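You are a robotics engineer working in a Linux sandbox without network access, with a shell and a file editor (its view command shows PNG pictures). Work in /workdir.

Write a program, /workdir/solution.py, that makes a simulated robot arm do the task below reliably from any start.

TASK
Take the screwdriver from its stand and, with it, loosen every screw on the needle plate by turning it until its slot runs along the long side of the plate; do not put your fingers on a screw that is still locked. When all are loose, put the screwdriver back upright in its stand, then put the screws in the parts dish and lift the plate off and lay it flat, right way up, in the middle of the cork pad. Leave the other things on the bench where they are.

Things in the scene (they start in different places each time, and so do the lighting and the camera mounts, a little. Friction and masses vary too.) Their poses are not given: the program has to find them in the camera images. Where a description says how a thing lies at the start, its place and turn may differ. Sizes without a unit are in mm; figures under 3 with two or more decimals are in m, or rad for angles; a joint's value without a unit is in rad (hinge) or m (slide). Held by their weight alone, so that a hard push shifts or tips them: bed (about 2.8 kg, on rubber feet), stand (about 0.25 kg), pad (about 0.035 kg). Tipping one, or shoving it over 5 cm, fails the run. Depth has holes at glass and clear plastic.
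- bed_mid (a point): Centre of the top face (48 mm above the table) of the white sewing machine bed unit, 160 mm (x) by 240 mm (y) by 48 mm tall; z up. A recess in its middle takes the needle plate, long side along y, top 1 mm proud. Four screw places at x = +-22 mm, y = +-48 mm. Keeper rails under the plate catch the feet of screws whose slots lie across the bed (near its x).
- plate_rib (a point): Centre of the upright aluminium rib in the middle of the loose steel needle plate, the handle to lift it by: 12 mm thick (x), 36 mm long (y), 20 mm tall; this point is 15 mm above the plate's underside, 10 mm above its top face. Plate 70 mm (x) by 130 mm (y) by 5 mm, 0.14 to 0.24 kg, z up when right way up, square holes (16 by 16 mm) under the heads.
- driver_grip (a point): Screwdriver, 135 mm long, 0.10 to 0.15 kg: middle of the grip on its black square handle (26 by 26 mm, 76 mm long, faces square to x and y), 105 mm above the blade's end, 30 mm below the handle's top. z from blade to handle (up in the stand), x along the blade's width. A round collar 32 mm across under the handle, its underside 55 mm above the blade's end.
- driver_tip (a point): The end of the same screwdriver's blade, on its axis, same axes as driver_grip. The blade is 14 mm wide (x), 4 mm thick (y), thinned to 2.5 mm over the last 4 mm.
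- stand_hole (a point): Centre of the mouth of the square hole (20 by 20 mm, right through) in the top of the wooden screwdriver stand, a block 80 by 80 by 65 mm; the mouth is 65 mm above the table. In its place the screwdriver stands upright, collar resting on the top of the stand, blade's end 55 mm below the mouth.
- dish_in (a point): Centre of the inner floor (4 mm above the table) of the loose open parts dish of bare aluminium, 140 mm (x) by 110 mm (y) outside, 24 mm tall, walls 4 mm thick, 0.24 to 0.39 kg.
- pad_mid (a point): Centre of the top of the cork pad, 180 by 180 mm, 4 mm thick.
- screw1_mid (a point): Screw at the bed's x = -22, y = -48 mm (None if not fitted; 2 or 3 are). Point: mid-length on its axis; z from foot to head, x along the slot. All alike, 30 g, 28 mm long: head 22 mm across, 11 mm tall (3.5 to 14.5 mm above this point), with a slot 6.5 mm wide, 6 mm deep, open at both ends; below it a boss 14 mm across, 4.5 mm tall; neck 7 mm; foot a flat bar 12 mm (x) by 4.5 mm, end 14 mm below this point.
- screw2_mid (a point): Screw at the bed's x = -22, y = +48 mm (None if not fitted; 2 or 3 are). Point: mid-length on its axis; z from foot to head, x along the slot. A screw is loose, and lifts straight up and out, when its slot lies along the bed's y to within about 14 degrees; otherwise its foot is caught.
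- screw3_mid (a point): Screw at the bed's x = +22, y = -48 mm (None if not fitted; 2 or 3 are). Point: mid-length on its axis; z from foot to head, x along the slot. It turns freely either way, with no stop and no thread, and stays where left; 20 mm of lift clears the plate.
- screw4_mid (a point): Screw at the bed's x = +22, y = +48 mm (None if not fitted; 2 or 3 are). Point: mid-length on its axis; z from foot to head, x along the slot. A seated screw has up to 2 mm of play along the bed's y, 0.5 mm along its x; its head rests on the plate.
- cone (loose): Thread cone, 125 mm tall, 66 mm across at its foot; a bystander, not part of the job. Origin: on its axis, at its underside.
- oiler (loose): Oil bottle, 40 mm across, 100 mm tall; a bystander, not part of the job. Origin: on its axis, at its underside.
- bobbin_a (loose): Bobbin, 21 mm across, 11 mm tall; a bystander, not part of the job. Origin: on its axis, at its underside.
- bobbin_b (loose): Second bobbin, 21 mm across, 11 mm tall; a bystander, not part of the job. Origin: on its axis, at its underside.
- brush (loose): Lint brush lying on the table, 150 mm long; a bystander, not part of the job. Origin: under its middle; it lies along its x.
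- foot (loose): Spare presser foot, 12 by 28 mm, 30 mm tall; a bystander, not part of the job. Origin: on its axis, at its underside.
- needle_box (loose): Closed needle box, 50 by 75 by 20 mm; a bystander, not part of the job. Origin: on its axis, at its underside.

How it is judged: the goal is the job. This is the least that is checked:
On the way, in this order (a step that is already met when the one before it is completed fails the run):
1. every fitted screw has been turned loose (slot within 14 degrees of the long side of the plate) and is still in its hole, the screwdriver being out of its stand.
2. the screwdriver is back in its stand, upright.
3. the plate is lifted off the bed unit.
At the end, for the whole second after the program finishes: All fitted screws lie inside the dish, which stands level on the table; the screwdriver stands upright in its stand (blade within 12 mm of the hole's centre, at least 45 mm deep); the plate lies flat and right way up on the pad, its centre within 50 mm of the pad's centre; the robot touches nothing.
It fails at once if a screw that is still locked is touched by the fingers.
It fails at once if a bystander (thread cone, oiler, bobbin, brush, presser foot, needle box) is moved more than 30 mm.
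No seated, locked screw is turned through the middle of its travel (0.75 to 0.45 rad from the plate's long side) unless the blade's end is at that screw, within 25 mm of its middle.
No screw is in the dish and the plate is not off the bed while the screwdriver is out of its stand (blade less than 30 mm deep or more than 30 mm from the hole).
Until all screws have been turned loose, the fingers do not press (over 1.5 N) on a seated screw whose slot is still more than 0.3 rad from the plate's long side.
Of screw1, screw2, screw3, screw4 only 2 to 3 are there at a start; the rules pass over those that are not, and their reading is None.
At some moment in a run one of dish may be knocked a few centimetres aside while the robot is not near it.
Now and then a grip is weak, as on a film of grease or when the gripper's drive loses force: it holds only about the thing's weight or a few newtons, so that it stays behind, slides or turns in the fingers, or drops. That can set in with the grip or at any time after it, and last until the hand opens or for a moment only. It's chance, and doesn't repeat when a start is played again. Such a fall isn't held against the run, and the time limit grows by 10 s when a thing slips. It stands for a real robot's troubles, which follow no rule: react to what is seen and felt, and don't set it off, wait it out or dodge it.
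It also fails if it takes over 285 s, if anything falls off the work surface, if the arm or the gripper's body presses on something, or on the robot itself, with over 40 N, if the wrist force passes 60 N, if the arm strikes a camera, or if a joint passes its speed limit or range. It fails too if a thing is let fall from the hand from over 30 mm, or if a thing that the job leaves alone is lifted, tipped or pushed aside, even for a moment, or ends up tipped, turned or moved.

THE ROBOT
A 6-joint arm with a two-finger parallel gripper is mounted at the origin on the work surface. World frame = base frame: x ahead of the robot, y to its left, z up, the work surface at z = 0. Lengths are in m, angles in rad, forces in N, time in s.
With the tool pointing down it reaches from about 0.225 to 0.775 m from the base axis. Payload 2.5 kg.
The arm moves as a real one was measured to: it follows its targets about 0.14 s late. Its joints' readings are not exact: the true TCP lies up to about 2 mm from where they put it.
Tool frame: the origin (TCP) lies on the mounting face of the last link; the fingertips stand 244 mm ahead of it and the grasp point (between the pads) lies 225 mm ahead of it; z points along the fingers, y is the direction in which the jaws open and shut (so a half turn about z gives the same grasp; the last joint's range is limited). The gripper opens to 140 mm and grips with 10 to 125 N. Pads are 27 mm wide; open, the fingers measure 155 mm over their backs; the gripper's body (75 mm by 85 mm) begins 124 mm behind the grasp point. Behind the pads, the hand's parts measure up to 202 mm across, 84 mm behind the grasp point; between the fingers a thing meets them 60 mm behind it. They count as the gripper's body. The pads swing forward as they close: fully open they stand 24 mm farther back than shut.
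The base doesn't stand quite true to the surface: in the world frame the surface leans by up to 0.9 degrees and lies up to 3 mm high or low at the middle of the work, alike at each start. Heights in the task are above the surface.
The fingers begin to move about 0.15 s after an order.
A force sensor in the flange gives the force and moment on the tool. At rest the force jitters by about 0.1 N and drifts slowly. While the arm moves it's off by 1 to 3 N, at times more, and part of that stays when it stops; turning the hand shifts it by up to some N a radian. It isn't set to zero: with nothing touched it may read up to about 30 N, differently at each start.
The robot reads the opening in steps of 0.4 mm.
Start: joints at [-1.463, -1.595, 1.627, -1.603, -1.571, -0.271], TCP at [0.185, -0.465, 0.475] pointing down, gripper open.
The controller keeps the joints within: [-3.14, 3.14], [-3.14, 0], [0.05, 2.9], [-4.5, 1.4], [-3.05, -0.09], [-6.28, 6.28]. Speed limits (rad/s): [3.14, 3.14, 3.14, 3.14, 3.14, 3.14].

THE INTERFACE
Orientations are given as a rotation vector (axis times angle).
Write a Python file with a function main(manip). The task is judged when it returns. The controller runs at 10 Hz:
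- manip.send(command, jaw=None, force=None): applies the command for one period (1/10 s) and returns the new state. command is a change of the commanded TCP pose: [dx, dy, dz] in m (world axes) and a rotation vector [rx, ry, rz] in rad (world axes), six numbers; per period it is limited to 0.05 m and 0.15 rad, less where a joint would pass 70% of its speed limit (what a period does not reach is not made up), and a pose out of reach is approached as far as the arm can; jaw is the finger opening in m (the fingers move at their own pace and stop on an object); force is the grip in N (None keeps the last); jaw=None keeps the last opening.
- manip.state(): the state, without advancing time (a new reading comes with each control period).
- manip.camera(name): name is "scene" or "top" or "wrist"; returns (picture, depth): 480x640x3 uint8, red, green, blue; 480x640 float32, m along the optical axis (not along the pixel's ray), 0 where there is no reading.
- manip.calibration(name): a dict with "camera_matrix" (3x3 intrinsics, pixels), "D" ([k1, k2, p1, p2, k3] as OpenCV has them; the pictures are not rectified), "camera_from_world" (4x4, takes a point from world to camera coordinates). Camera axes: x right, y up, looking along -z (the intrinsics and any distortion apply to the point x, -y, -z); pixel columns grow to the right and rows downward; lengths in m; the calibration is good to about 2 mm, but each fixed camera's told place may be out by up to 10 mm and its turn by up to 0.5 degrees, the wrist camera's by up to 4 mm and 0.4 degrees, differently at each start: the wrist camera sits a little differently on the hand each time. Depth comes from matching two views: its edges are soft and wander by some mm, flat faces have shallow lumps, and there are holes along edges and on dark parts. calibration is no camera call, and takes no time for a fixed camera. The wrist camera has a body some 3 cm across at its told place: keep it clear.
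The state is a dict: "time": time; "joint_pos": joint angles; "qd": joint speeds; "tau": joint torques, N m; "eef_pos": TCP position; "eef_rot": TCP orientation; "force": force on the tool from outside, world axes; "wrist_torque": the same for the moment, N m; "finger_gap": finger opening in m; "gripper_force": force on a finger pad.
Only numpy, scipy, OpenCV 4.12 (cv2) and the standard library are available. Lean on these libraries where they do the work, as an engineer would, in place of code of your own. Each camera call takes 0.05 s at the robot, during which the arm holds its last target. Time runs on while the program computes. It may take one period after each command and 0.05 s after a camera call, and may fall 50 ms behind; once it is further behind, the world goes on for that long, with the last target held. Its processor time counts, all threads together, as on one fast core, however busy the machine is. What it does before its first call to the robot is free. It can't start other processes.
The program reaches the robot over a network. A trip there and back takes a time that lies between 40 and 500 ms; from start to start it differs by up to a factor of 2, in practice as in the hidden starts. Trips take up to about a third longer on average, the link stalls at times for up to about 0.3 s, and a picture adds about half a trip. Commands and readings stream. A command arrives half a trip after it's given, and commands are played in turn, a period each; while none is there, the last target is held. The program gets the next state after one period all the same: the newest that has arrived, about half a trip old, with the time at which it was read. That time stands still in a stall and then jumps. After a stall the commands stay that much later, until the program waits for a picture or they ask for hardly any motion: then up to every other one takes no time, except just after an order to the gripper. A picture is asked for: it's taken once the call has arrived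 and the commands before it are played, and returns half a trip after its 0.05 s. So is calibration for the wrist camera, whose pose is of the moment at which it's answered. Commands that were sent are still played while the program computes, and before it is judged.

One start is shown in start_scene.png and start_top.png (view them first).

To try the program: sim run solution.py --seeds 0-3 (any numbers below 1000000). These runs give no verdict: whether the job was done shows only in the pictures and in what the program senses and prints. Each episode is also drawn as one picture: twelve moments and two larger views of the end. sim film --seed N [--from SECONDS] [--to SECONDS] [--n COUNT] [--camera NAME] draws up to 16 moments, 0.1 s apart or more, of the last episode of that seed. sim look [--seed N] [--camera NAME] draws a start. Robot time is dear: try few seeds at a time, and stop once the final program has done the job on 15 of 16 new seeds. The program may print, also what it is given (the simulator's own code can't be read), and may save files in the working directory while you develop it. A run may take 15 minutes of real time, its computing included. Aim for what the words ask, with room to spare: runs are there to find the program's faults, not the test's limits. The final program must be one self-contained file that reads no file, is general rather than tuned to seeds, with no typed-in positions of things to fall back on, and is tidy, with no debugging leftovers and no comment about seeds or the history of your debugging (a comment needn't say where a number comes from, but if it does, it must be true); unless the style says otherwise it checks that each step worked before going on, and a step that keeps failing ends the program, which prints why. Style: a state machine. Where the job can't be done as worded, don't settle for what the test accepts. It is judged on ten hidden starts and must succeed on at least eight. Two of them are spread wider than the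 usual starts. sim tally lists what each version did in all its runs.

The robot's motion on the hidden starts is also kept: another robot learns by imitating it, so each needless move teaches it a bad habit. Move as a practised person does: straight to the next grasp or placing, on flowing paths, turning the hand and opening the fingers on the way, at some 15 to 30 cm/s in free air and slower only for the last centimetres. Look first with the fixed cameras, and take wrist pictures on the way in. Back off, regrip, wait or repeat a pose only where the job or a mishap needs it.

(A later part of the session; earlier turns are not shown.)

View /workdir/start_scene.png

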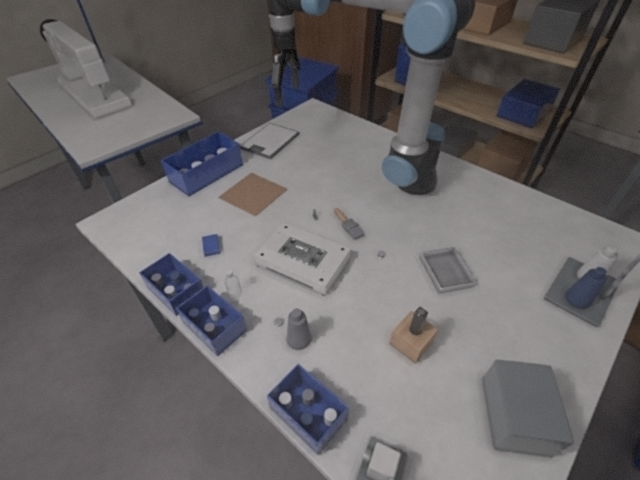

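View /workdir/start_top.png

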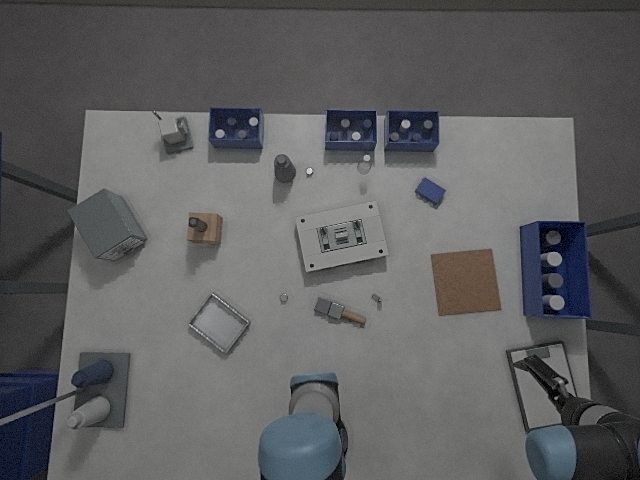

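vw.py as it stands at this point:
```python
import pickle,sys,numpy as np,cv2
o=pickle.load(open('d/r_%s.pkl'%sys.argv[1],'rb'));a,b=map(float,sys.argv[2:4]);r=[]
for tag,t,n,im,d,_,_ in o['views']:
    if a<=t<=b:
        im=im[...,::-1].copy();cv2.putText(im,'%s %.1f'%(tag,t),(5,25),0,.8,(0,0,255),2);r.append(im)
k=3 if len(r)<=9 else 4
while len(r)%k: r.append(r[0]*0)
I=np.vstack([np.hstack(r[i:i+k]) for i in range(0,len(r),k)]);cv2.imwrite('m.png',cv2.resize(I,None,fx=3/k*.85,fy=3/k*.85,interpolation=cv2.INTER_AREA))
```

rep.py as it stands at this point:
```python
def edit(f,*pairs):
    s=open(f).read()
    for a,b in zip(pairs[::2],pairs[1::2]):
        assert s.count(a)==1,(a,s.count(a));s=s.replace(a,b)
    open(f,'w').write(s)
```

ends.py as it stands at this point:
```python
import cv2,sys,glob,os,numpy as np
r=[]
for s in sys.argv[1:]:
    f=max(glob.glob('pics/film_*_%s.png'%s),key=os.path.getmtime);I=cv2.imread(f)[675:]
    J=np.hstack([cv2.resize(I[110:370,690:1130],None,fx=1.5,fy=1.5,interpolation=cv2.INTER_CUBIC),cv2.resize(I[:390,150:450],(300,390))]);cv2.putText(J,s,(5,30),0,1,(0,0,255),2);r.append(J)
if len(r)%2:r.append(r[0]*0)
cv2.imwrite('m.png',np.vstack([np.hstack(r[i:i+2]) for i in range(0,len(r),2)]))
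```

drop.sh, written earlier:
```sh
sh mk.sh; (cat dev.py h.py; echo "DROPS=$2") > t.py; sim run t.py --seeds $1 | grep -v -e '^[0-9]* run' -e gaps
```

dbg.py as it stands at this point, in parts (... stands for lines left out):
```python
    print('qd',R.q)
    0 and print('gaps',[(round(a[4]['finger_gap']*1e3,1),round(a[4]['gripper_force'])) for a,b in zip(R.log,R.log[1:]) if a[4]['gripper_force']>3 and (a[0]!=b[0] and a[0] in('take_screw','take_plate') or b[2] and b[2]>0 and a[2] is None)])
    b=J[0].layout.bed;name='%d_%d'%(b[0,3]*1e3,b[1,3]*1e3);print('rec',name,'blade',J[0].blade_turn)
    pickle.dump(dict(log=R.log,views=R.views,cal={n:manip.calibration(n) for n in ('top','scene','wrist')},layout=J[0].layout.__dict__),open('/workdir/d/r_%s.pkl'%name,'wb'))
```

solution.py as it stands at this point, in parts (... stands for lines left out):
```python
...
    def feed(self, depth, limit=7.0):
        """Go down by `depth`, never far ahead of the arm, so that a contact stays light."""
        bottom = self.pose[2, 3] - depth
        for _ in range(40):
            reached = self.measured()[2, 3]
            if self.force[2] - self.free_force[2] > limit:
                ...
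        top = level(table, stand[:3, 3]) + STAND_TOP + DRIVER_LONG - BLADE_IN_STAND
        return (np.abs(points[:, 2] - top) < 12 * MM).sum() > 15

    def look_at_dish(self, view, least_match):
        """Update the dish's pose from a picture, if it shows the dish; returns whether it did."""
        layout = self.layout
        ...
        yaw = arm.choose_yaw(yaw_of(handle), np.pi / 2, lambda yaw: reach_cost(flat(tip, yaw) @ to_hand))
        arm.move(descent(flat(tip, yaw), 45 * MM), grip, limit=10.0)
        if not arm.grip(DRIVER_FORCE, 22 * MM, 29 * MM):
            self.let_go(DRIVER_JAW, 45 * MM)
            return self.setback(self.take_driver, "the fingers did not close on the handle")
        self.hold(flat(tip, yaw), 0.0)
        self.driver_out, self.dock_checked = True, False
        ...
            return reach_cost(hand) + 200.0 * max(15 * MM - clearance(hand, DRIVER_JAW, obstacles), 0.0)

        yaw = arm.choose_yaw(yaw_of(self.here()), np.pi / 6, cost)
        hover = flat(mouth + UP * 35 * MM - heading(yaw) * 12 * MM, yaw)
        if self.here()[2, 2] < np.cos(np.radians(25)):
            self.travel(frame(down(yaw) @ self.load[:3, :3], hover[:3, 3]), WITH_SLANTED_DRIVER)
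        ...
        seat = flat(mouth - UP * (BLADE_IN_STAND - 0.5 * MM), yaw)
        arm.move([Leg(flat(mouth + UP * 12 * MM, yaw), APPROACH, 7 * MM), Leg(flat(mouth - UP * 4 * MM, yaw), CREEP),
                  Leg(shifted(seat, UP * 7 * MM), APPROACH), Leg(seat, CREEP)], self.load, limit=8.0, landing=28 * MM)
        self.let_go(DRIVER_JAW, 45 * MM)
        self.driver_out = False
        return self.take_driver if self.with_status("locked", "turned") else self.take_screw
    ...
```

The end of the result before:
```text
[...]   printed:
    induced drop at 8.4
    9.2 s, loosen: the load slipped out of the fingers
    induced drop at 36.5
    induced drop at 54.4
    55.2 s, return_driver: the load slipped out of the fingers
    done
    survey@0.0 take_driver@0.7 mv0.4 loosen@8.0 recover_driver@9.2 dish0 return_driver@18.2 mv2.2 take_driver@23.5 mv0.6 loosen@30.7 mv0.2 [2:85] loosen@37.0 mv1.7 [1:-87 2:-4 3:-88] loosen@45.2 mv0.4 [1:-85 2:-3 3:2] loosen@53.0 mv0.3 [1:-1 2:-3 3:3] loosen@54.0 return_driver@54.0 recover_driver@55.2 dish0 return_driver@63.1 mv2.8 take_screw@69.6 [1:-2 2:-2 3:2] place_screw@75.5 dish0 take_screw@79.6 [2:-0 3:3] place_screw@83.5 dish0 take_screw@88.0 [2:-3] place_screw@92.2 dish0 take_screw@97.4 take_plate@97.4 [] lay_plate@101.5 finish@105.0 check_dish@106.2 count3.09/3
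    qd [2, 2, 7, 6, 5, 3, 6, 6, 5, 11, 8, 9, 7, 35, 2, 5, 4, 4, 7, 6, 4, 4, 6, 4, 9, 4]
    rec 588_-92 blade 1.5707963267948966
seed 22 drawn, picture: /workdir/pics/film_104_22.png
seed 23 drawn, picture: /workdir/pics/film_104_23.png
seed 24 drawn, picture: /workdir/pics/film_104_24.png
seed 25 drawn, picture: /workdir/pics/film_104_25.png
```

```bash
cd /workdir; rm -f d/r_581_48.pkl; sim film --seed 23 --from 45 --to 59.3 --n 16 --camera wrist; python3 vw.py 483_-105 26 29; ls pics/part*
```

View /workdir/m.png

View /workdir/pics/part_3_23.png

```text
picture: /workdir/pics/part_3_23.png
pics/part_0_1.png
pics/part_1_4.png
pics/part_2_16.png
pics/part_3_23.png
```

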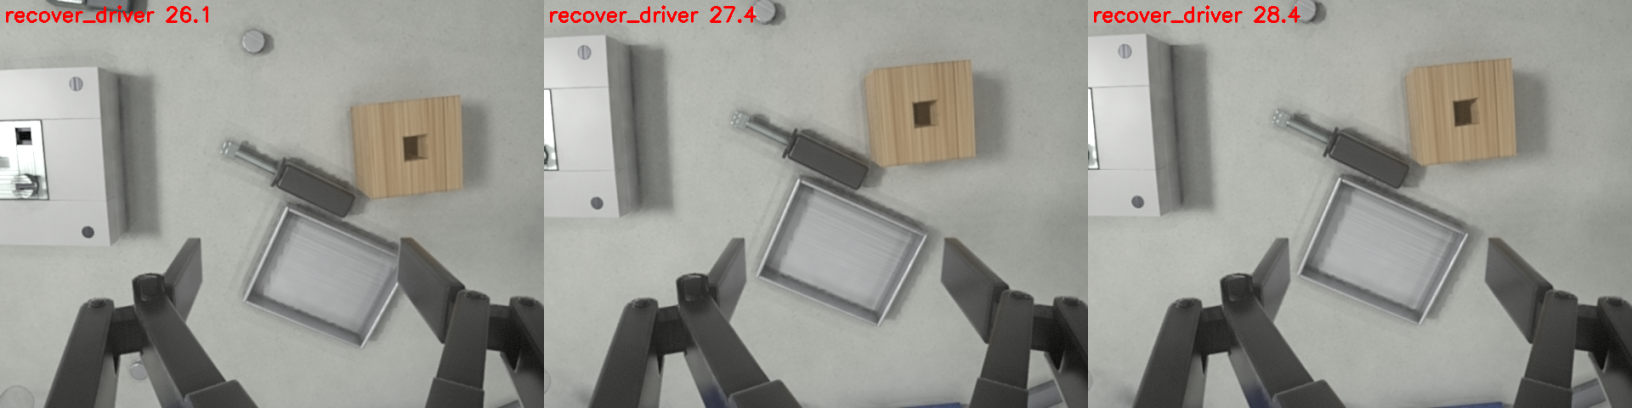

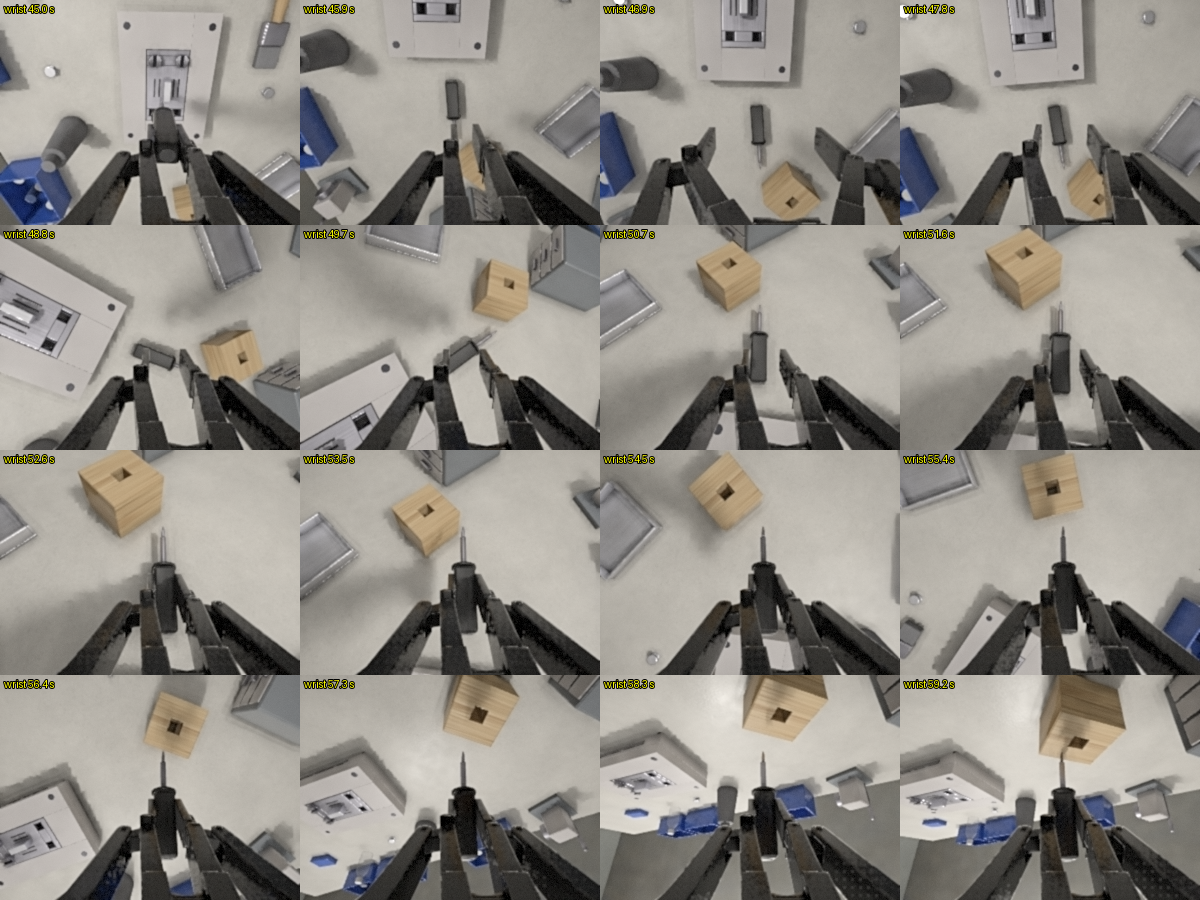

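```bash
cd /workdir; python3 - <<'E'
from rep import edit
s=open('part4.py').read()
a=s.index('        hover = flat(mouth + UP * 35');b=s.index('        self.let_go(DRIVER_JAW, 45 * MM)\n        self.driver_out = False')
s=s[:a]+'''        aloft = UP * 35 * MM - heading(yaw) * 12 * MM
        if leaning:
            self.travel(frame(down(yaw) @ self.load[:3, :3], mouth + aloft), WITH_SLANTED_DRIVER)
            self.look_at_hole(arm.look())
        self.travel(flat(layout.stand[:3, 3] + aloft, yaw), LEANING_HAND if leaning else WITH_DRIVER)
        view = arm.look()
        firm = self.driver_is_firm(view)
        sure = not leaning and self.look_at_hole(view) and firm

        mouth = layout.stand[:3, 3]
        seat = flat(mouth - UP * (BLADE_IN_STAND - 0.5 * MM), yaw)
        legs = [Leg(flat(mouth + UP * 12 * MM, yaw), APPROACH, 7 * MM), Leg(flat(mouth - UP * 4 * MM, yaw), CREEP),
                Leg(shifted(seat, UP * 7 * MM), APPROACH), Leg(seat, CREEP)]
        if not sure:
            arm.move([legs[0], Leg(flat(mouth + UP * 5 * MM, yaw), CREEP)], self.load, limit=8.0)
            arm.feed(12 * MM)
        arm.move(legs if sure else legs[2:], self.load, limit=8.0, landing=28 * MM)
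'''+s[b:]
open('part4.py','w').write(s)
edit('part4.py','''    def look_at_dish(''','''    def look_at_hole(self, view):
        """Update the stand's place from its hole, if the picture shows that; returns whether it did."""
        hole = find_hole(view, self.layout.stand)
        if hole is not None:
            self.layout.stand = frame(self.layout.stand[:3, :3], hole)
        return hole is not None

    def look_at_dish(''','for _ in range(40)' if 0 else 'TRIES = 5\n','TRIES = 5\n')
edit('part3.py','for _ in range(40):','for _ in range(60):')
edit('dbg.py','views=R.views,','views=R.views[-22:],')
E
sh drop.sh 23 "[('loosen',5),('loosen',60),('return_driver',4)]"; sh drop.sh 26-27 "[('return_driver',9),('place_screw',11),('lay_plate',7)]"; python3 ends.py 23 26 27 22 24 25; sed -n '/the job$/,$p' solution.py
```

View /workdir/m.png

```text
seed 23: ran (92.77 s, 1.36 s of it while the program computed)
  peaks (forces smoothed over 0.04 s; joint_speed as a share of its limit): {'wrist_N': 7.68, 'joint_speed': 0.46}
  printed:
    induced drop at 8.6
    9.4 s, loosen: the load slipped out of the fingers
    induced drop at 37.4
    induced drop at 45.8
    46.6 s, return_driver: the load slipped out of the fingers
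    done
    survey@0.0 take_driver@0.6 mv1.1 loosen@8.2 recover_driver@9.4 dish0 return_driver@17.8 holeNone mv2.3 take_driver@25.9 mv2.5 loosen@31.5 mv0.1 [0:82 2:-76] loosen@38.0 mv0.4 [0:1 2:-75] loosen@44.4 mv0.1 [2:1] loosen@45.4 return_driver@45.4 recover_driver@46.6 dish0 return_driver@54.6 hole[0.9 2.5] mv0.4 take_screw@63.1 [0:1 2:-1] place_screw@69.1 dish64 take_screw@73.5 [2:1] place_screw@77.5 dish4 take_screw@82.5 take_plate@82.5 [] lay_plate@86.4 finish@89.8 check_dish@91.0 count2.23/2
    qd [2, 3, 6, 23, 6, 8, 8, 6, 4, 12, 11, 10, 8, 6, 9, 4, 1, 5, 4, 6, 6, 5, 7, 2]
    rec 540_59 blade 1.5707963267948966
seed 23 drawn, picture: /workdir/pics/film_105_23.png
seed 26: ran (75.41 s, 1.43 s of it while the program computed)
  peaks (forces smoothed over 0.04 s; joint_speed as a share of its limit): {'wrist_N': 4.75, 'joint_speed': 0.43}
  printed:
    induced drop at 21.7
    22.5 s, return_driver: the load slipped out of the fingers
    23.2 s, take_driver: the screwdriver is not upright in its stand
    induced drop at 44.9
    45.7 s, place_screw: the load slipped out of the fingers
    induced drop at 63.9
    64.6 s, lay_plate: the load slipped out of the fingers
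    done
    survey@0.0 take_driver@0.6 mv1.3 loosen@7.6 mv0.1 [2:-66] loosen@13.6 mv0.9 [2:-2 3:-65] loosen@19.9 mv0.6 [2:-2 3:-5] loosen@20.9 return_driver@20.9 take_driver@22.5 recover_driver@23.2 dish47 return_driver@29.9 holeNone mv0.2 take_screw@38.0 [2:-0 3:-4] place_screw@43.9 recover_screw@45.7 dish4 [] place_screw@49.9 dish0 take_screw@52.8 [2:-3] place_screw@56.2 dish0 take_screw@59.9 take_plate@59.9 [] lay_plate@63.3 recover_plate@64.6 dish0 take_plate@65.8 lay_plate@68.5 finish@72.5 check_dish@73.7 count2.06/2
    qd [2, 3, 6, 7, 6, 14, 2, 6, 9, 9, 14, 3, 2, 7, 5, 6, 5, 4, 4, 5, 2, 6, 3]
    rec 580_88 blade 1.5707963267948966
seed 27: ran (75.76 s, 1.36 s of it while the program computed)
  peaks (forces smoothed over 0.04 s; joint_speed as a share of its limit): {'wrist_N': 5.18, 'joint_speed': 0.41}
  printed:
    induced drop at 20.1
    20.9 s, return_driver: the load slipped out of the fingers
    21.6 s, take_driver: the screwdriver is not upright in its stand
    induced drop at 42.8
    43.6 s, place_screw: the load slipped out of the fingers
    55.0 s, place_screw: the load slipped out of the fingers
    induced drop at 65.3
    66.0 s, lay_plate: the load slipped out of the fingers
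    done
    survey@0.0 take_driver@0.5 mv1.1 loosen@6.8 mv0.5 [0:71 3:80] loosen@12.5 mv0.1 [0:3 3:80] loosen@18.3 mv0.7 [0:-1 3:-0] loosen@19.3 return_driver@19.3 take_driver@20.9 recover_driver@21.6 dish6 return_driver@27.9 hole[0.1 1.5] mv4.0 take_screw@36.5 [0:3 3:1] place_screw@41.8 recover_screw@43.6 dish4 [] place_screw@47.5 dish0 take_screw@50.7 [0:5] place_screw@54.4 take_screw@55.0 [0:-2] place_screw@56.8 dish0 take_screw@61.0 take_plate@61.0 [] lay_plate@64.7 recover_plate@66.0 dish0 take_plate@67.2 lay_plate@69.8 finish@72.9 check_dish@74.1 count1.85/2
    qd [2, 3, 8, 8, 5, 14, 22, 3, 9, 9, 11, 4, 1, 9, 3, 8, 3, 5, 7, 6, 7, 4, 6, 3]
    rec 560_35 blade 1.5707963267948966
seed 26 drawn, picture: /workdir/pics/film_107_26.png
seed 27 drawn, picture: /workdir/pics/film_107_27.png
# ---------------------------------------------------------------- the job

FINGERTIPS = frame(down(0.0), [0.0, 0.0, FINGERTIP_Z])     # in the tool frame, z up as for every load
DRIVER_LEAN = np.radians(13)        # the hand leans on the handle so that its camera sees the blade
DRIVER_FORCE, SCREW_FORCE, PLATE_FORCE = 40.0, 12.0, 20.0
DRIVER_JAW, SCREW_JAW, PLATE_JAW = 48 * MM, 34 * MM, 32 * MM
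TIGHT_JAW, SEARCH_JAW = 35 * MM, 110 * MM       # for picking up, and for looking for, what has fallen
BACKLASH = np.radians(11)           # of the blade in the slot
LOOSE_WITHIN, STILL_LOOSE_WITHIN = np.radians(9), np.radians(13)
WRIST_OFFSET = 0.133                # of the wrist from the plane of the arm
TRIES = 5

# (radius, height above the lowest point) of the hand and what it carries.
EMPTY_HAND = [(0.035, 0.0), (0.075, 0.06)]
LEANING_HAND = [(0.07, 0.0), (0.25, 0.07)]
WITH_DRIVER = [(0.012, 0.0), (0.03, 0.055), (0.11, 0.14)]
WITH_SLANTED_DRIVER = [(0.14, 0.0)]
WITH_SCREW = [(0.025, 0.0), (0.07, 0.08)]
WITH_PLATE = [(0.075, 0.0)]


def gripped_driver(lean, along=DRIVER_GRIP, aside=0.0):
    """Tool-frame pose of the screwdriver with its point (aside, 0, along) at the grasp point."""
    return frame(down(0.0) @ turn("y", -lean), UP * GRASP_Z) @ frame(np.eye(3), [-aside, 0.0, -along])


def reach_cost(hand):
    """Zero where the arm's wrist is comfortably within reach for this hand pose, else growing."""
    x, y, _ = apply(hand, [0, 0, -0.1])
    radius = np.hypot(x, y)
    arm_plane = np.arctan2(y, x) - np.arcsin(min(WRIST_OFFSET / radius, 1.0))
    sideways = abs(hand[:3, 2] @ heading(arm_plane + np.pi / 2))     # 1 at the wrist's singularity
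    return 60.0 * max(radius - 0.74, 0.32 - radius, 0.0) + 12.0 * max(sideways - 0.7, 0.0)


def descent(goal, straight):
    """Legs that bend onto the goal's z axis `straight` above it and creep over the last stretch."""
    axis = goal[:3, 2]
    return [Leg(shifted(goal, axis * (straight + 12 * MM)), 0.2, 12 * MM),
            Leg(shifted(goal, axis * 8 * MM), APPROACH), Leg(goal, CREEP)]


def thinned(points, centre):
    """One point per cell; the cells are fine near `centre` and coarse elsewhere."""
    cell = np.where(np.linalg.norm(points - centre, axis=1) < 0.06, 2.5 * MM, 8 * MM)[:, None]
    return points[np.unique(np.c_[np.floor(points / cell), cell], axis=0, return_index=True)[1]].astype(float)


def plan_driver_grasp(driver, around):
    """For a fallen screwdriver: its pose as gripped, the hand's pose, and the room that this leaves."""
    raised = np.arcsin(np.clip(driver[2, 2], -1, 1))
    leans = np.clip(np.radians([50, 62, 75]) - raised, DRIVER_LEAN, np.radians(75))
    rolls = (driver, frame(axes(driver[:3, 2], UP + 0.1 * driver[:3, 0]), driver[:3, 3]))
    options = []
    for pose, lean, along in itertools.product(rolls, leans, np.array([78, 90, 105, 118]) * MM):
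        for aside in np.array([0, 5, 9, 12, 15, 19]) * MM:
            hand = pose @ np.linalg.inv(gripped_driver(lean, along, aside))
            room = clearance(hand, TIGHT_JAW, around)
            merit = (8 * min(room, 3 * MM) - aside - 0.2 * abs(along - DRIVER_GRIP)
                     - 0.02 * lean - 0.005 * reach_cost(hand))
            options.append((merit, pose, hand, room))
            if room > 3 * MM:
                break
    return max(options, key=lambda option: option[0])[1:]


def plan_screw_grasp(screw, around, yaw_now):
    """Fingertip pose for a fallen screw: low down and across its head, as far as there is room."""
    ground = screw[:3, 3]
    around = around[(np.linalg.norm((around - ground)[:, :2], axis=1) > 18 * MM) & (around[:, 2] > ground[2] + 3 * MM)]
    options = []
    for twist, aside, above in itertools.product(np.radians(np.arange(-75, 91, 15)),
                                                 np.array([0, -4, 4, -8, 8]) * MM, np.array([2.5, 7, 12]) * MM):
        yaw = nearest(yaw_of(screw) + twist, yaw_now, np.pi)
        tips = flat(ground + heading(yaw) * aside + UP * above, yaw)
        room = clearance(tips @ np.linalg.inv(FINGERTIPS), TIGHT_JAW, around)
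        options.append((8 * min(room, 3 * MM) - 5 * MM * abs(twist) - 0.7 * abs(aside) - above, tips))
    return max(options, key=lambda option: option[0])[1]


@dataclass(eq=False)
class Screw:
    """One of the plate's four screw places."""
    place: np.ndarray
    status: str                 # locked, turned (and not seen since), loose or out
    head: np.ndarray = None     # pose of the top of its head, x along the slot, as last seen
    turns: int = 0


class Job:
    """The state machine. Each state is a method that returns the next state, or None at the end.

    survey -> calibrate -> take_driver -> loosen (each screw) -> return_driver -> take_screw <->
    place_screw -> take_plate -> lay_plate -> finish -> check_dish. A load that slips is looked for
    where it was taken, or by recover_driver, recover_screw or recover_plate.
    """

    def __init__(self, manip):
        self.arm = Arm(manip)
        self.setbacks = Counter()
        self.layout = None
        self.stand_seen = self.bed_seen = False
        self.screws = []
        self.screw = None           # the place whose screw is on its way to the dish
        self.in_dish = 0
        self.recounted = False      # the dish has been looked into from close by
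        self.plate = None           # pose of its underside once it has been moved
        self.load = FINGERTIPS      # tool-frame pose of the lowest point of the hand or of what it holds
        self.rise = 0.0             # straight lift with which the next move has to begin
        self.taken_at = self.lost_at = None
        self.driver_out = False     # of its stand
        self.dock_checked = False
        self.blade_turn = 0.0       # from the held handle's x to the blade's width
        self.work_yaw = None        # of the hand over the screws

    def run(self):
        state = self.survey
        while state is not None:
            try:
                state = state()
            except Slipped:
                self.setback(state, "the load slipped out of the fingers")
                state = self.after_slip(state)
            except Blocked:
                self.setback(state, "the move was blocked")
                state = self.after_block(state)

    def setback(self, state, why):
        """Note that a state has failed, and end the job if it keeps failing. Returns the state."""
        print(f"{self.arm.state['time']:.1f} s, {state.__name__}: {why}")
        self.setbacks[state] += 1
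        if self.setbacks[state] > TRIES:
            raise Failure(f"{state.__name__} keeps failing: {why}")
        return state

    def after_slip(self, state):
        self.lost_at = (self.arm.measured() @ self.load)[:3, 3]
        self.arm.held_gap, self.load, self.rise = None, FINGERTIPS, 0.0
        stayed = np.linalg.norm((self.lost_at - self.taken_at)[:2]) < 30 * MM
        if state == self.place_screw:
            return self.take_screw if stayed and self.screw else self.recover_screw
        if state == self.lay_plate:
            return self.take_plate if stayed else self.recover_plate
        at_stand = np.linalg.norm(self.lost_at[:2] - self.layout.stand[:2, 3]) < 30 * MM
        return self.take_driver if at_stand else self.recover_driver

    def after_block(self, state):
        if self.arm.held_gap is not None and state in (self.place_screw, self.lay_plate):
            if np.linalg.norm(self.here()[:3, 3] - self.taken_at) < 12 * MM:
                self.arm.set_jaw(self.arm.held_gap + 12 * MM)
                state = self.after_slip(state)
        elif self.arm.held_gap is not None and state != self.loosen:
            state = self.return_driver
        self.rise = 20 * MM
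        return state

    # ---- helpers

    def here(self):
        return self.arm.pose @ self.load

    def obstacles(self):
        """What stands on the bench, without the screwdriver while that is out."""
        points, stand = self.layout.obstacles, self.layout.stand
        handle = within(stand, STAND_SIZE, points, 25 * MM) & (points[:, 2] > stand[2, 3] + 5 * MM)
        return points[~handle] if self.driver_out else points

    def travel(self, goal, envelope, jaw=None):
        """Carry the load over the obstacles to `goal`."""
        legs = route(self.here(), goal, self.rise, self.obstacles(), envelope)
        self.rise = 0.0
        self.arm.move(legs, self.load, jaw)

    def hold(self, pose, rise):
        """Take the gripped thing, whose lowest point has this world pose, as the load."""
        self.load, self.taken_at, self.rise = np.linalg.inv(self.arm.pose) @ pose, pose[:3, 3], rise

    def let_go(self, jaw, rise):
        self.arm.set_jaw(jaw)
        self.load, self.rise = FINGERTIPS, rise

    def with_status(self, *statuses):
        return [screw for screw in self.screws if screw.status in statuses]

    def head_point(self, screw):
        if screw.head is not None:
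            return screw.head[:3, 3]
        return apply(self.layout.bed, [*screw.place, PLATE_PROUD + HEAD_TALL])

    def inspect_screws(self, view):
        """Update every screw place that the picture shows; returns the screws seen."""
        bed = self.layout.bed
        top = surface(view, self.layout.table + UP * BED_TOP, bed[:3, 3], 0.1)
        seen, errors = [], []
        for screw in self.screws:
            nominal = apply(bed, [*screw.place, PLATE_PROUD + HEAD_TALL])
            expected = np.r_[nominal[:2], level(top, nominal) + PLATE_PROUD + HEAD_TALL]
            found, head = inspect_place(view, expected, 7 * MM if self.bed_seen else 15 * MM)
            if found == "empty":
                screw.status = "out"
            elif found == "screw":
                askew = abs(wrap(yaw_of(head) - yaw_of(bed) - np.pi / 2, np.pi))
                allowed = LOOSE_WITHIN if self.driver_out and screw.status != "loose" else STILL_LOOSE_WITHIN
                screw.status, screw.head = "loose" if askew < allowed else "locked", head
                seen.append(screw)
                errors.append(head[:3, 3] - nominal)
        if errors:
            self.layout.bed, self.bed_seen = shifted(bed, np.mean(errors, axis=0)), True
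        return seen

    def driver_is_firm(self, view):
        """Measure the screwdriver in the fingers; returns whether it sits there square and unmoved."""
        held = find_held_driver(view, self.load)
        if held is None:
            if self.arm.state["finger_gap"] < HANDLE_WIDE / 2:
                raise Slipped
            return False
        moved, self.load = np.linalg.norm(held[:3, 3] - self.load[:3, 3]), held
        return (moved < 4 * MM and self.arm.state["finger_gap"] < HANDLE_WIDE + 0.8 * MM
                and self.arm.state["gripper_force"] > 0.3 * DRIVER_FORCE)

    def driver_is_docked(self):
        """Whether the scene camera shows the top of the handle over the stand."""
        view, stand = self.arm.look("scene", settle=0), self.layout.stand
        table = surface(view, self.layout.table, stand[:3, 3], 0.25)
        points = view.points[view.near(stand[:3, 3], 40 * MM)]
        top = level(table, stand[:3, 3]) + STAND_TOP + DRIVER_LONG - BLADE_IN_STAND
        return (np.abs(points[:, 2] - top) < 12 * MM).sum() > 15

    def look_at_hole(self, view):
        """Update the stand's place from its hole, if the picture shows that; returns whether it did."""
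< truncated lines 276-371 >
...w_of(handle), np.pi / 2, lambda yaw: reach_cost(flat(tip, yaw) @ to_hand))
        arm.move(descent(flat(tip, yaw), 45 * MM), grip, limit=10.0)
        if not arm.grip(DRIVER_FORCE, 22 * MM, 29 * MM):
            self.let_go(DRIVER_JAW, 45 * MM)
            return self.setback(self.take_driver, "the fingers did not close on the handle")
        self.hold(flat(tip, yaw), 0.0)
        self.driver_out, self.dock_checked = True, False
        arm.move([Leg(flat(tip + UP * (BLADE_IN_STAND + 35 * MM), yaw), 0.18)], self.load)
        view = arm.look()
        if not self.driver_is_firm(view):
            self.setback(self.take_driver, "the screwdriver is not firm in the fingers")
            return self.return_driver
        broadside = blade_is_broadside(view, view.hand @ self.load)
        if broadside is None:
            self.setback(self.take_driver, "the blade is not clear in the picture")
            return self.return_driver
        self.blade_turn = np.pi / 2 if broadside else 0.0
        self.work_yaw = arm.choose_yaw(yaw_of(layout.bed) + self.blade_turn, np.pi,
                                       lambda yaw: reach_cost(flat(layout.bed[:3, 3], yaw) @ to_hand))
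        return self.loosen

    def loosen(self):
        """Look at the next screw, and turn it if it is locked.

        Those on the camera's side come first, so that they stay in sight to be checked.
        """
        arm, bed_yaw = self.arm, yaw_of(self.layout.bed)
        waiting = self.with_status("locked") or self.with_status("turned")
        if not waiting:
            return self.return_driver
        forward = heading(self.work_yaw - bed_yaw)[:2].round()
        screw = min(waiting, key=lambda s: np.linalg.norm(self.head_point(s) - self.here()[:3, 3])
                    - 10.0 * (s.place @ forward) * (s.status == "locked"))
        if screw.status == "turned":
            yaw = yaw_of(self.here())
        elif screw.head is None:
            yaw = self.work_yaw
        else:
            yaw = nearest(yaw_of(screw.head) + self.blade_turn, self.work_yaw, np.pi)
        back = (14 + 6 * self.setbacks[self.loosen]) * MM
        self.travel(flat(self.head_point(screw) + UP * 30 * MM - heading(yaw) * back, yaw), WITH_DRIVER)
        view = arm.look()
        firm = self.driver_is_firm(view)
        seen = self.inspect_screws(view)
        if not firm:
            self.setback(self.loosen, "the screwdriver is not firm in the fingers")
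            return self.return_driver
        if screw.status in ("loose", "out"):
            return self.loosen
        if screw not in seen:
            return self.setback(self.loosen, "the screw is not in sight")
        if screw.turns >= 2:
            screw.turns = 0
            self.setback(self.loosen, "the screw does not come loose with this grip")
            return self.return_driver

        slot = yaw_of(screw.head)
        yaw = nearest(slot + self.blade_turn, yaw, np.pi)
        twist = wrap(bed_yaw + np.pi / 2 - slot, np.pi)
        mouth, depth = screw.head[:3, 3], SLOT_DEEP - MM
        arm.move([Leg(flat(mouth + UP * 10 * MM, yaw), APPROACH, 6 * MM), Leg(flat(mouth, yaw), CREEP)],
                 self.load, limit=8.0)
        arm.feed(depth)
        screw.status, screw.turns = "turned", screw.turns + 1
        arm.move([Leg(flat(mouth - UP * depth, yaw + twist + np.sign(twist) * BACKLASH), 0.22)], self.load)
        arm.move([Leg(flat(mouth - UP * depth, yaw + twist), 0.22)], self.load)
        self.rise = depth + 2 * MM
        return self.loosen

    def return_driver(self):
        arm, layout = self.arm, self.layout
        mouth, to_hand = layout.stand[:3, 3], np.linalg.inv(self.load)
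        leaning = abs(lean_of(self.load)) > 2.5 * DRIVER_LEAN
        obstacles = self.obstacles()

        def cost(yaw):
            hand = flat(mouth - UP * BLADE_IN_STAND, yaw) @ to_hand
            return reach_cost(hand) + 200.0 * max(15 * MM - clearance(hand, DRIVER_JAW, obstacles), 0.0)

        yaw = arm.choose_yaw(yaw_of(self.here()), np.pi / 6, cost)
        aloft = UP * 35 * MM - heading(yaw) * 12 * MM
        if leaning:
            self.travel(frame(down(yaw) @ self.load[:3, :3], mouth + aloft), WITH_SLANTED_DRIVER)
            self.look_at_hole(arm.look())
        self.travel(flat(layout.stand[:3, 3] + aloft, yaw), LEANING_HAND if leaning else WITH_DRIVER)
        view = arm.look()
        firm = self.driver_is_firm(view)
        sure = not leaning and self.look_at_hole(view) and firm

        mouth = layout.stand[:3, 3]
        seat = flat(mouth - UP * (BLADE_IN_STAND - 0.5 * MM), yaw)
        legs = [Leg(flat(mouth + UP * 12 * MM, yaw), APPROACH, 7 * MM), Leg(flat(mouth - UP * 4 * MM, yaw), CREEP),
                Leg(shifted(seat, UP * 7 * MM), APPROACH), Leg(seat, CREEP)]
        if not sure:
            arm.move([legs[0], Leg(flat(mouth + UP * 5 * MM, yaw), CREEP)], self.load, limit=8.0)
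            arm.feed(12 * MM)
        arm.move(legs if sure else legs[2:], self.load, limit=8.0, landing=28 * MM)
        self.let_go(DRIVER_JAW, 45 * MM)
        self.driver_out = False
        return self.take_driver if self.with_status("locked", "turned") else self.take_screw

    def take_screw(self):
        arm, layout = self.arm, self.layout
        dropped, self.screw = self.screw, None
        seated = self.with_status("loose", "locked")
        if not dropped and not seated:
            return None if self.recounted else self.take_plate
        screw = dropped or min(seated, key=lambda s: np.linalg.norm(self.head_point(s) - self.here()[:3, 3]))
        yaw = arm.choose_yaw(yaw_of(layout.bed) + np.pi / 2, np.pi)
        back = (12 + 6 * self.setbacks[self.take_screw]) * MM
        self.travel(flat(self.head_point(screw) + UP * 35 * MM - heading(yaw) * back, yaw), EMPTY_HAND, SCREW_JAW)
        seen = self.inspect_screws(arm.look())
        self.dock_checked = self.dock_checked or self.driver_is_docked()
        if not self.dock_checked:
            self.setback(self.take_screw, "the screwdriver is not seen in its stand")
            return self.take_driver
        if self.with_status("locked"):
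            self.setback(self.take_screw, "a screw is locked again")
            return self.take_screw if self.in_dish else self.take_driver
        if screw not in seen:
            self.setback(self.take_screw, "the screw is not seated in its hole")
            screw.status, self.lost_at = "out", self.head_point(screw)
            return self.recover_screw

        top = screw.head[:3, 3]
        arm.move(descent(flat(top - UP * (HEAD_TALL - 0.3 * MM), yaw), 12 * MM), FINGERTIPS, limit=8.0, landing=3 * MM)
        if not arm.grip(SCREW_FORCE, 13 * MM, 25 * MM):
            self.let_go(SCREW_JAW, 15 * MM)
            return self.setback(self.take_screw, "the fingers did not close on the screw's head")
        self.hold(flat(top - UP * SCREW_LONG, yaw), 22 * MM)
        self.screw, screw.status = screw, "out"
        return self.place_screw

    def place_screw(self):
        arm, layout = self.arm, self.layout
        yaw = yaw_of(self.here())
        above = (55 + 25 * self.setbacks[self.look_at_dish]) * MM
        self.travel(flat(layout.dish[:3, 3] + UP * above - heading(yaw) * 25 * MM, yaw), WITH_SCREW)
        view = arm.look()
        if not self.look_at_dish(view, 2.8 * MM):
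            self.setback(self.look_at_dish, "the dish is not in sight")
            return self.place_screw
        spot = self.free_spot(view, yaw)
        arm.move(descent(shifted(spot, UP * 2 * MM), 28 * MM), self.load, limit=8.0, landing=15 * MM)
        self.let_go(max(SCREW_JAW, arm.held_gap + 8 * MM), 20 * MM)
        self.screw, self.in_dish = None, self.in_dish + 1
        return self.take_screw

    def take_plate(self):
        arm, layout = self.arm, self.layout
        seated = layout.bed @ flat([0, 0, PLATE_PROUD - PLATE_THICK], np.pi / 2)
        plate = seated if self.plate is None else self.plate
        yaw = arm.choose_yaw(yaw_of(plate), np.pi)
        self.travel(flat(plate[:3, 3] + UP * 65 * MM - heading(yaw) * 20 * MM, yaw), EMPTY_HAND, PLATE_JAW)
        view = arm.look()
        if self.plate is None and self.inspect_screws(view):
            self.setback(self.take_plate, "a screw is still in the plate")
            return self.take_screw
        found = find_plate(view)
        if found is None:
            self.setback(self.take_plate, "the plate is not where it was")
            self.lost_at = plate[:3, 3]
            return self.recover_plate
        if self.on_pad(found):
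            return self.check_dish
        self.plate = plate = found @ flat(np.zeros(3), np.pi * (found[:3, 0] @ heading(yaw) < 0))
        arm.move(descent(plate @ flat([0, 0, PLATE_THICK + 3 * MM], 0.0), 20 * MM), FINGERTIPS, limit=8.0, landing=5 * MM)
        if not arm.grip(PLATE_FORCE, 7 * MM, 15 * MM):
            self.let_go(PLATE_JAW, 20 * MM)
            return self.setback(self.take_plate, "the fingers did not close on the rib")
        self.hold(plate, 8 * MM + 0.06 * np.linalg.norm(plate[:2, 2]))
        return self.lay_plate

    def lay_plate(self):
        arm, layout = self.arm, self.layout
        yaw = yaw_of(self.here())
        self.travel(flat(layout.pad[:3, 3] + UP * 40 * MM, yaw), WITH_PLATE)
        view = arm.look()
        self.load = find_held_plate(view, self.load)
        cork = view.points[view.near(layout.pad[:3, 3], 0.085) & view.brown()]
        if len(cork) > 500:
            layout.pad[2, 3] = level(fit_plane(cork[::5].astype(float), (5 * MM, 2 * MM)), layout.pad[:3, 3])
        goal = flat(layout.pad[:3, 3] + UP * MM, yaw)
        arm.move(descent(goal, 10 * MM), self.load, limit=8.0, landing=15 * MM)
        self.let_go(PLATE_JAW, 20 * MM)
        self.plate = goal
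        return self.finish

    def finish(self):
        """Draw the hand back and check the plate."""
        yaw = yaw_of(self.here())
        self.travel(flat(self.plate[:3, 3] + UP * 80 * MM - heading(yaw) * 20 * MM, yaw), EMPTY_HAND)
        plate = find_plate(self.arm.look())
        if plate is not None and self.on_pad(plate):
            return self.check_dish
        self.setback(self.finish, "the plate is not flat in the middle of the pad")
        return self.take_plate

    def check_dish(self):
        """Count the screws in the dish from above; if one seems to be missing, go and look."""
        view, layout = self.arm.look("top", settle=0), self.layout
        table = surface(view, layout.table, layout.dish[:3, 3], 0.2)
        dish = find_dish(view, table, layout.dish[:3, 3], 0.12, 4 * MM)
        if dish is None or count_in_dish(view, table, dish) > self.in_dish - 0.6:
            return None
        self.setback(self.check_dish, "a screw seems to be missing from the dish")
        self.recounted, self.in_dish, self.lost_at = True, self.in_dish - 1, dish[:3, 3]
        return self.recover_screw

    def on_pad(self, plate):
        off = plate[:3, 3] - self.layout.pad[:3, 3]
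        return np.linalg.norm(off[:2]) < 15 * MM and abs(off[2]) < 4 * MM and plate[2, 2] > np.cos(np.radians(3))

    def recover_driver(self):
        """Pick the fallen screwdriver up with the hand aslant, so that it can be stood upright again."""
        arm, layout = self.arm, self.layout
        for view, _, strays in self.search():
            if find_handle(view, layout.stand) is not None:
                return self.take_driver
            driver = find_fallen_driver(view, strays)
            if driver is not None:
                break
        else:
            raise Failure("the fallen screwdriver is not in sight")
        self.lost_at = apply(driver, UP * DRIVER_GRIP)
        around = thinned(view.points[view.solid() & view.near(self.lost_at, 0.22)], self.lost_at)
        around = around[off_driver(local(driver, around)) > 6 * MM]
        driver, hand, room = plan_driver_grasp(driver, around)
        if room < -MM:
            return self.setback(self.recover_driver, "there is no room to grasp the fallen screwdriver")
        tips = hand @ FINGERTIPS
        self.driver_out, self.dock_checked = True, False
        self.travel(shifted(tips, tips[:3, 2] * 70 * MM), LEANING_HAND, TIGHT_JAW)
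        arm.come_to_rest()
        arm.move(descent(tips, 35 * MM), FINGERTIPS, limit=8.0, landing=4 * MM)
        if not arm.grip(DRIVER_FORCE, 20 * MM, 30 * MM):
            self.let_go(TIGHT_JAW, 40 * MM)
            return self.setback(self.recover_driver, "the fingers did not close on the handle")
        self.hold(driver, 0.0)
        near = np.linalg.norm(around[:, :2] - driver[:2, 3], axis=1) < 0.12
        lifted = shifted(driver, UP * max(around[near, 2].max(initial=0.0) + 30 * MM - driver[2, 3], 50 * MM))
        hand_vertical = frame(down(yaw_of(hand)) @ self.load[:3, :3], lifted[:3, 3])
        arm.move([Leg(lifted, APPROACH, 20 * MM), Leg(hand_vertical)], self.load)
        return self.return_driver

    def recover_screw(self):
        """Find the fallen screw: in the dish it may stay, anywhere else it is picked up."""
        arm, layout = self.arm, self.layout
        self.screw, seated = None, len(self.with_status("loose"))
        for view, table, strays in self.search():
            if self.plate is None and self.inspect_screws(view) and len(self.with_status("loose", "locked")) > seated:
                return self.take_screw
            screw = find_fallen_screw(view, strays, layout, table)
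            if screw is not None:
                break
            inside = view.points[strays & within(layout.dish, DISH_SIZE, view.points)]
            if footprint(inside) > (self.in_dish + 0.5) * SCREW_FOOTPRINT:
                self.in_dish += 1
                return self.take_screw
        else:
            raise Failure("the fallen screw is not in sight")
        self.lost_at = screw[:3, 3]
        around = thinned(view.points[view.solid() & view.near(self.lost_at, 0.12)], self.lost_at)
        goal = plan_screw_grasp(screw, around, yaw_of(self.here()))
        self.travel(shifted(goal, UP * 60 * MM), EMPTY_HAND, TIGHT_JAW)
        arm.come_to_rest()
        arm.move(descent(goal, 35 * MM), FINGERTIPS, limit=8.0, landing=6 * MM)
        if not arm.grip(SCREW_FORCE, 6 * MM, 33 * MM):
            self.let_go(TIGHT_JAW, 30 * MM)
            return self.setback(self.recover_screw, "the fingers did not close on the fallen screw")
        self.hold(flat(self.lost_at, yaw_of(goal)), 25 * MM)
        return self.place_screw

    def recover_plate(self):
        for view, _, _ in self.search():
            plate = find_plate(view)
            if plate is not None:
                self.plate = plate
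                return self.check_dish if self.on_pad(plate) else self.take_plate
        raise Failure("the fallen plate is not in sight with its rib up")


def main(manip):
    try:
        Job(manip).run()
        print("done")
    except Failure as why:
        print(f"stopped: {why}")
```

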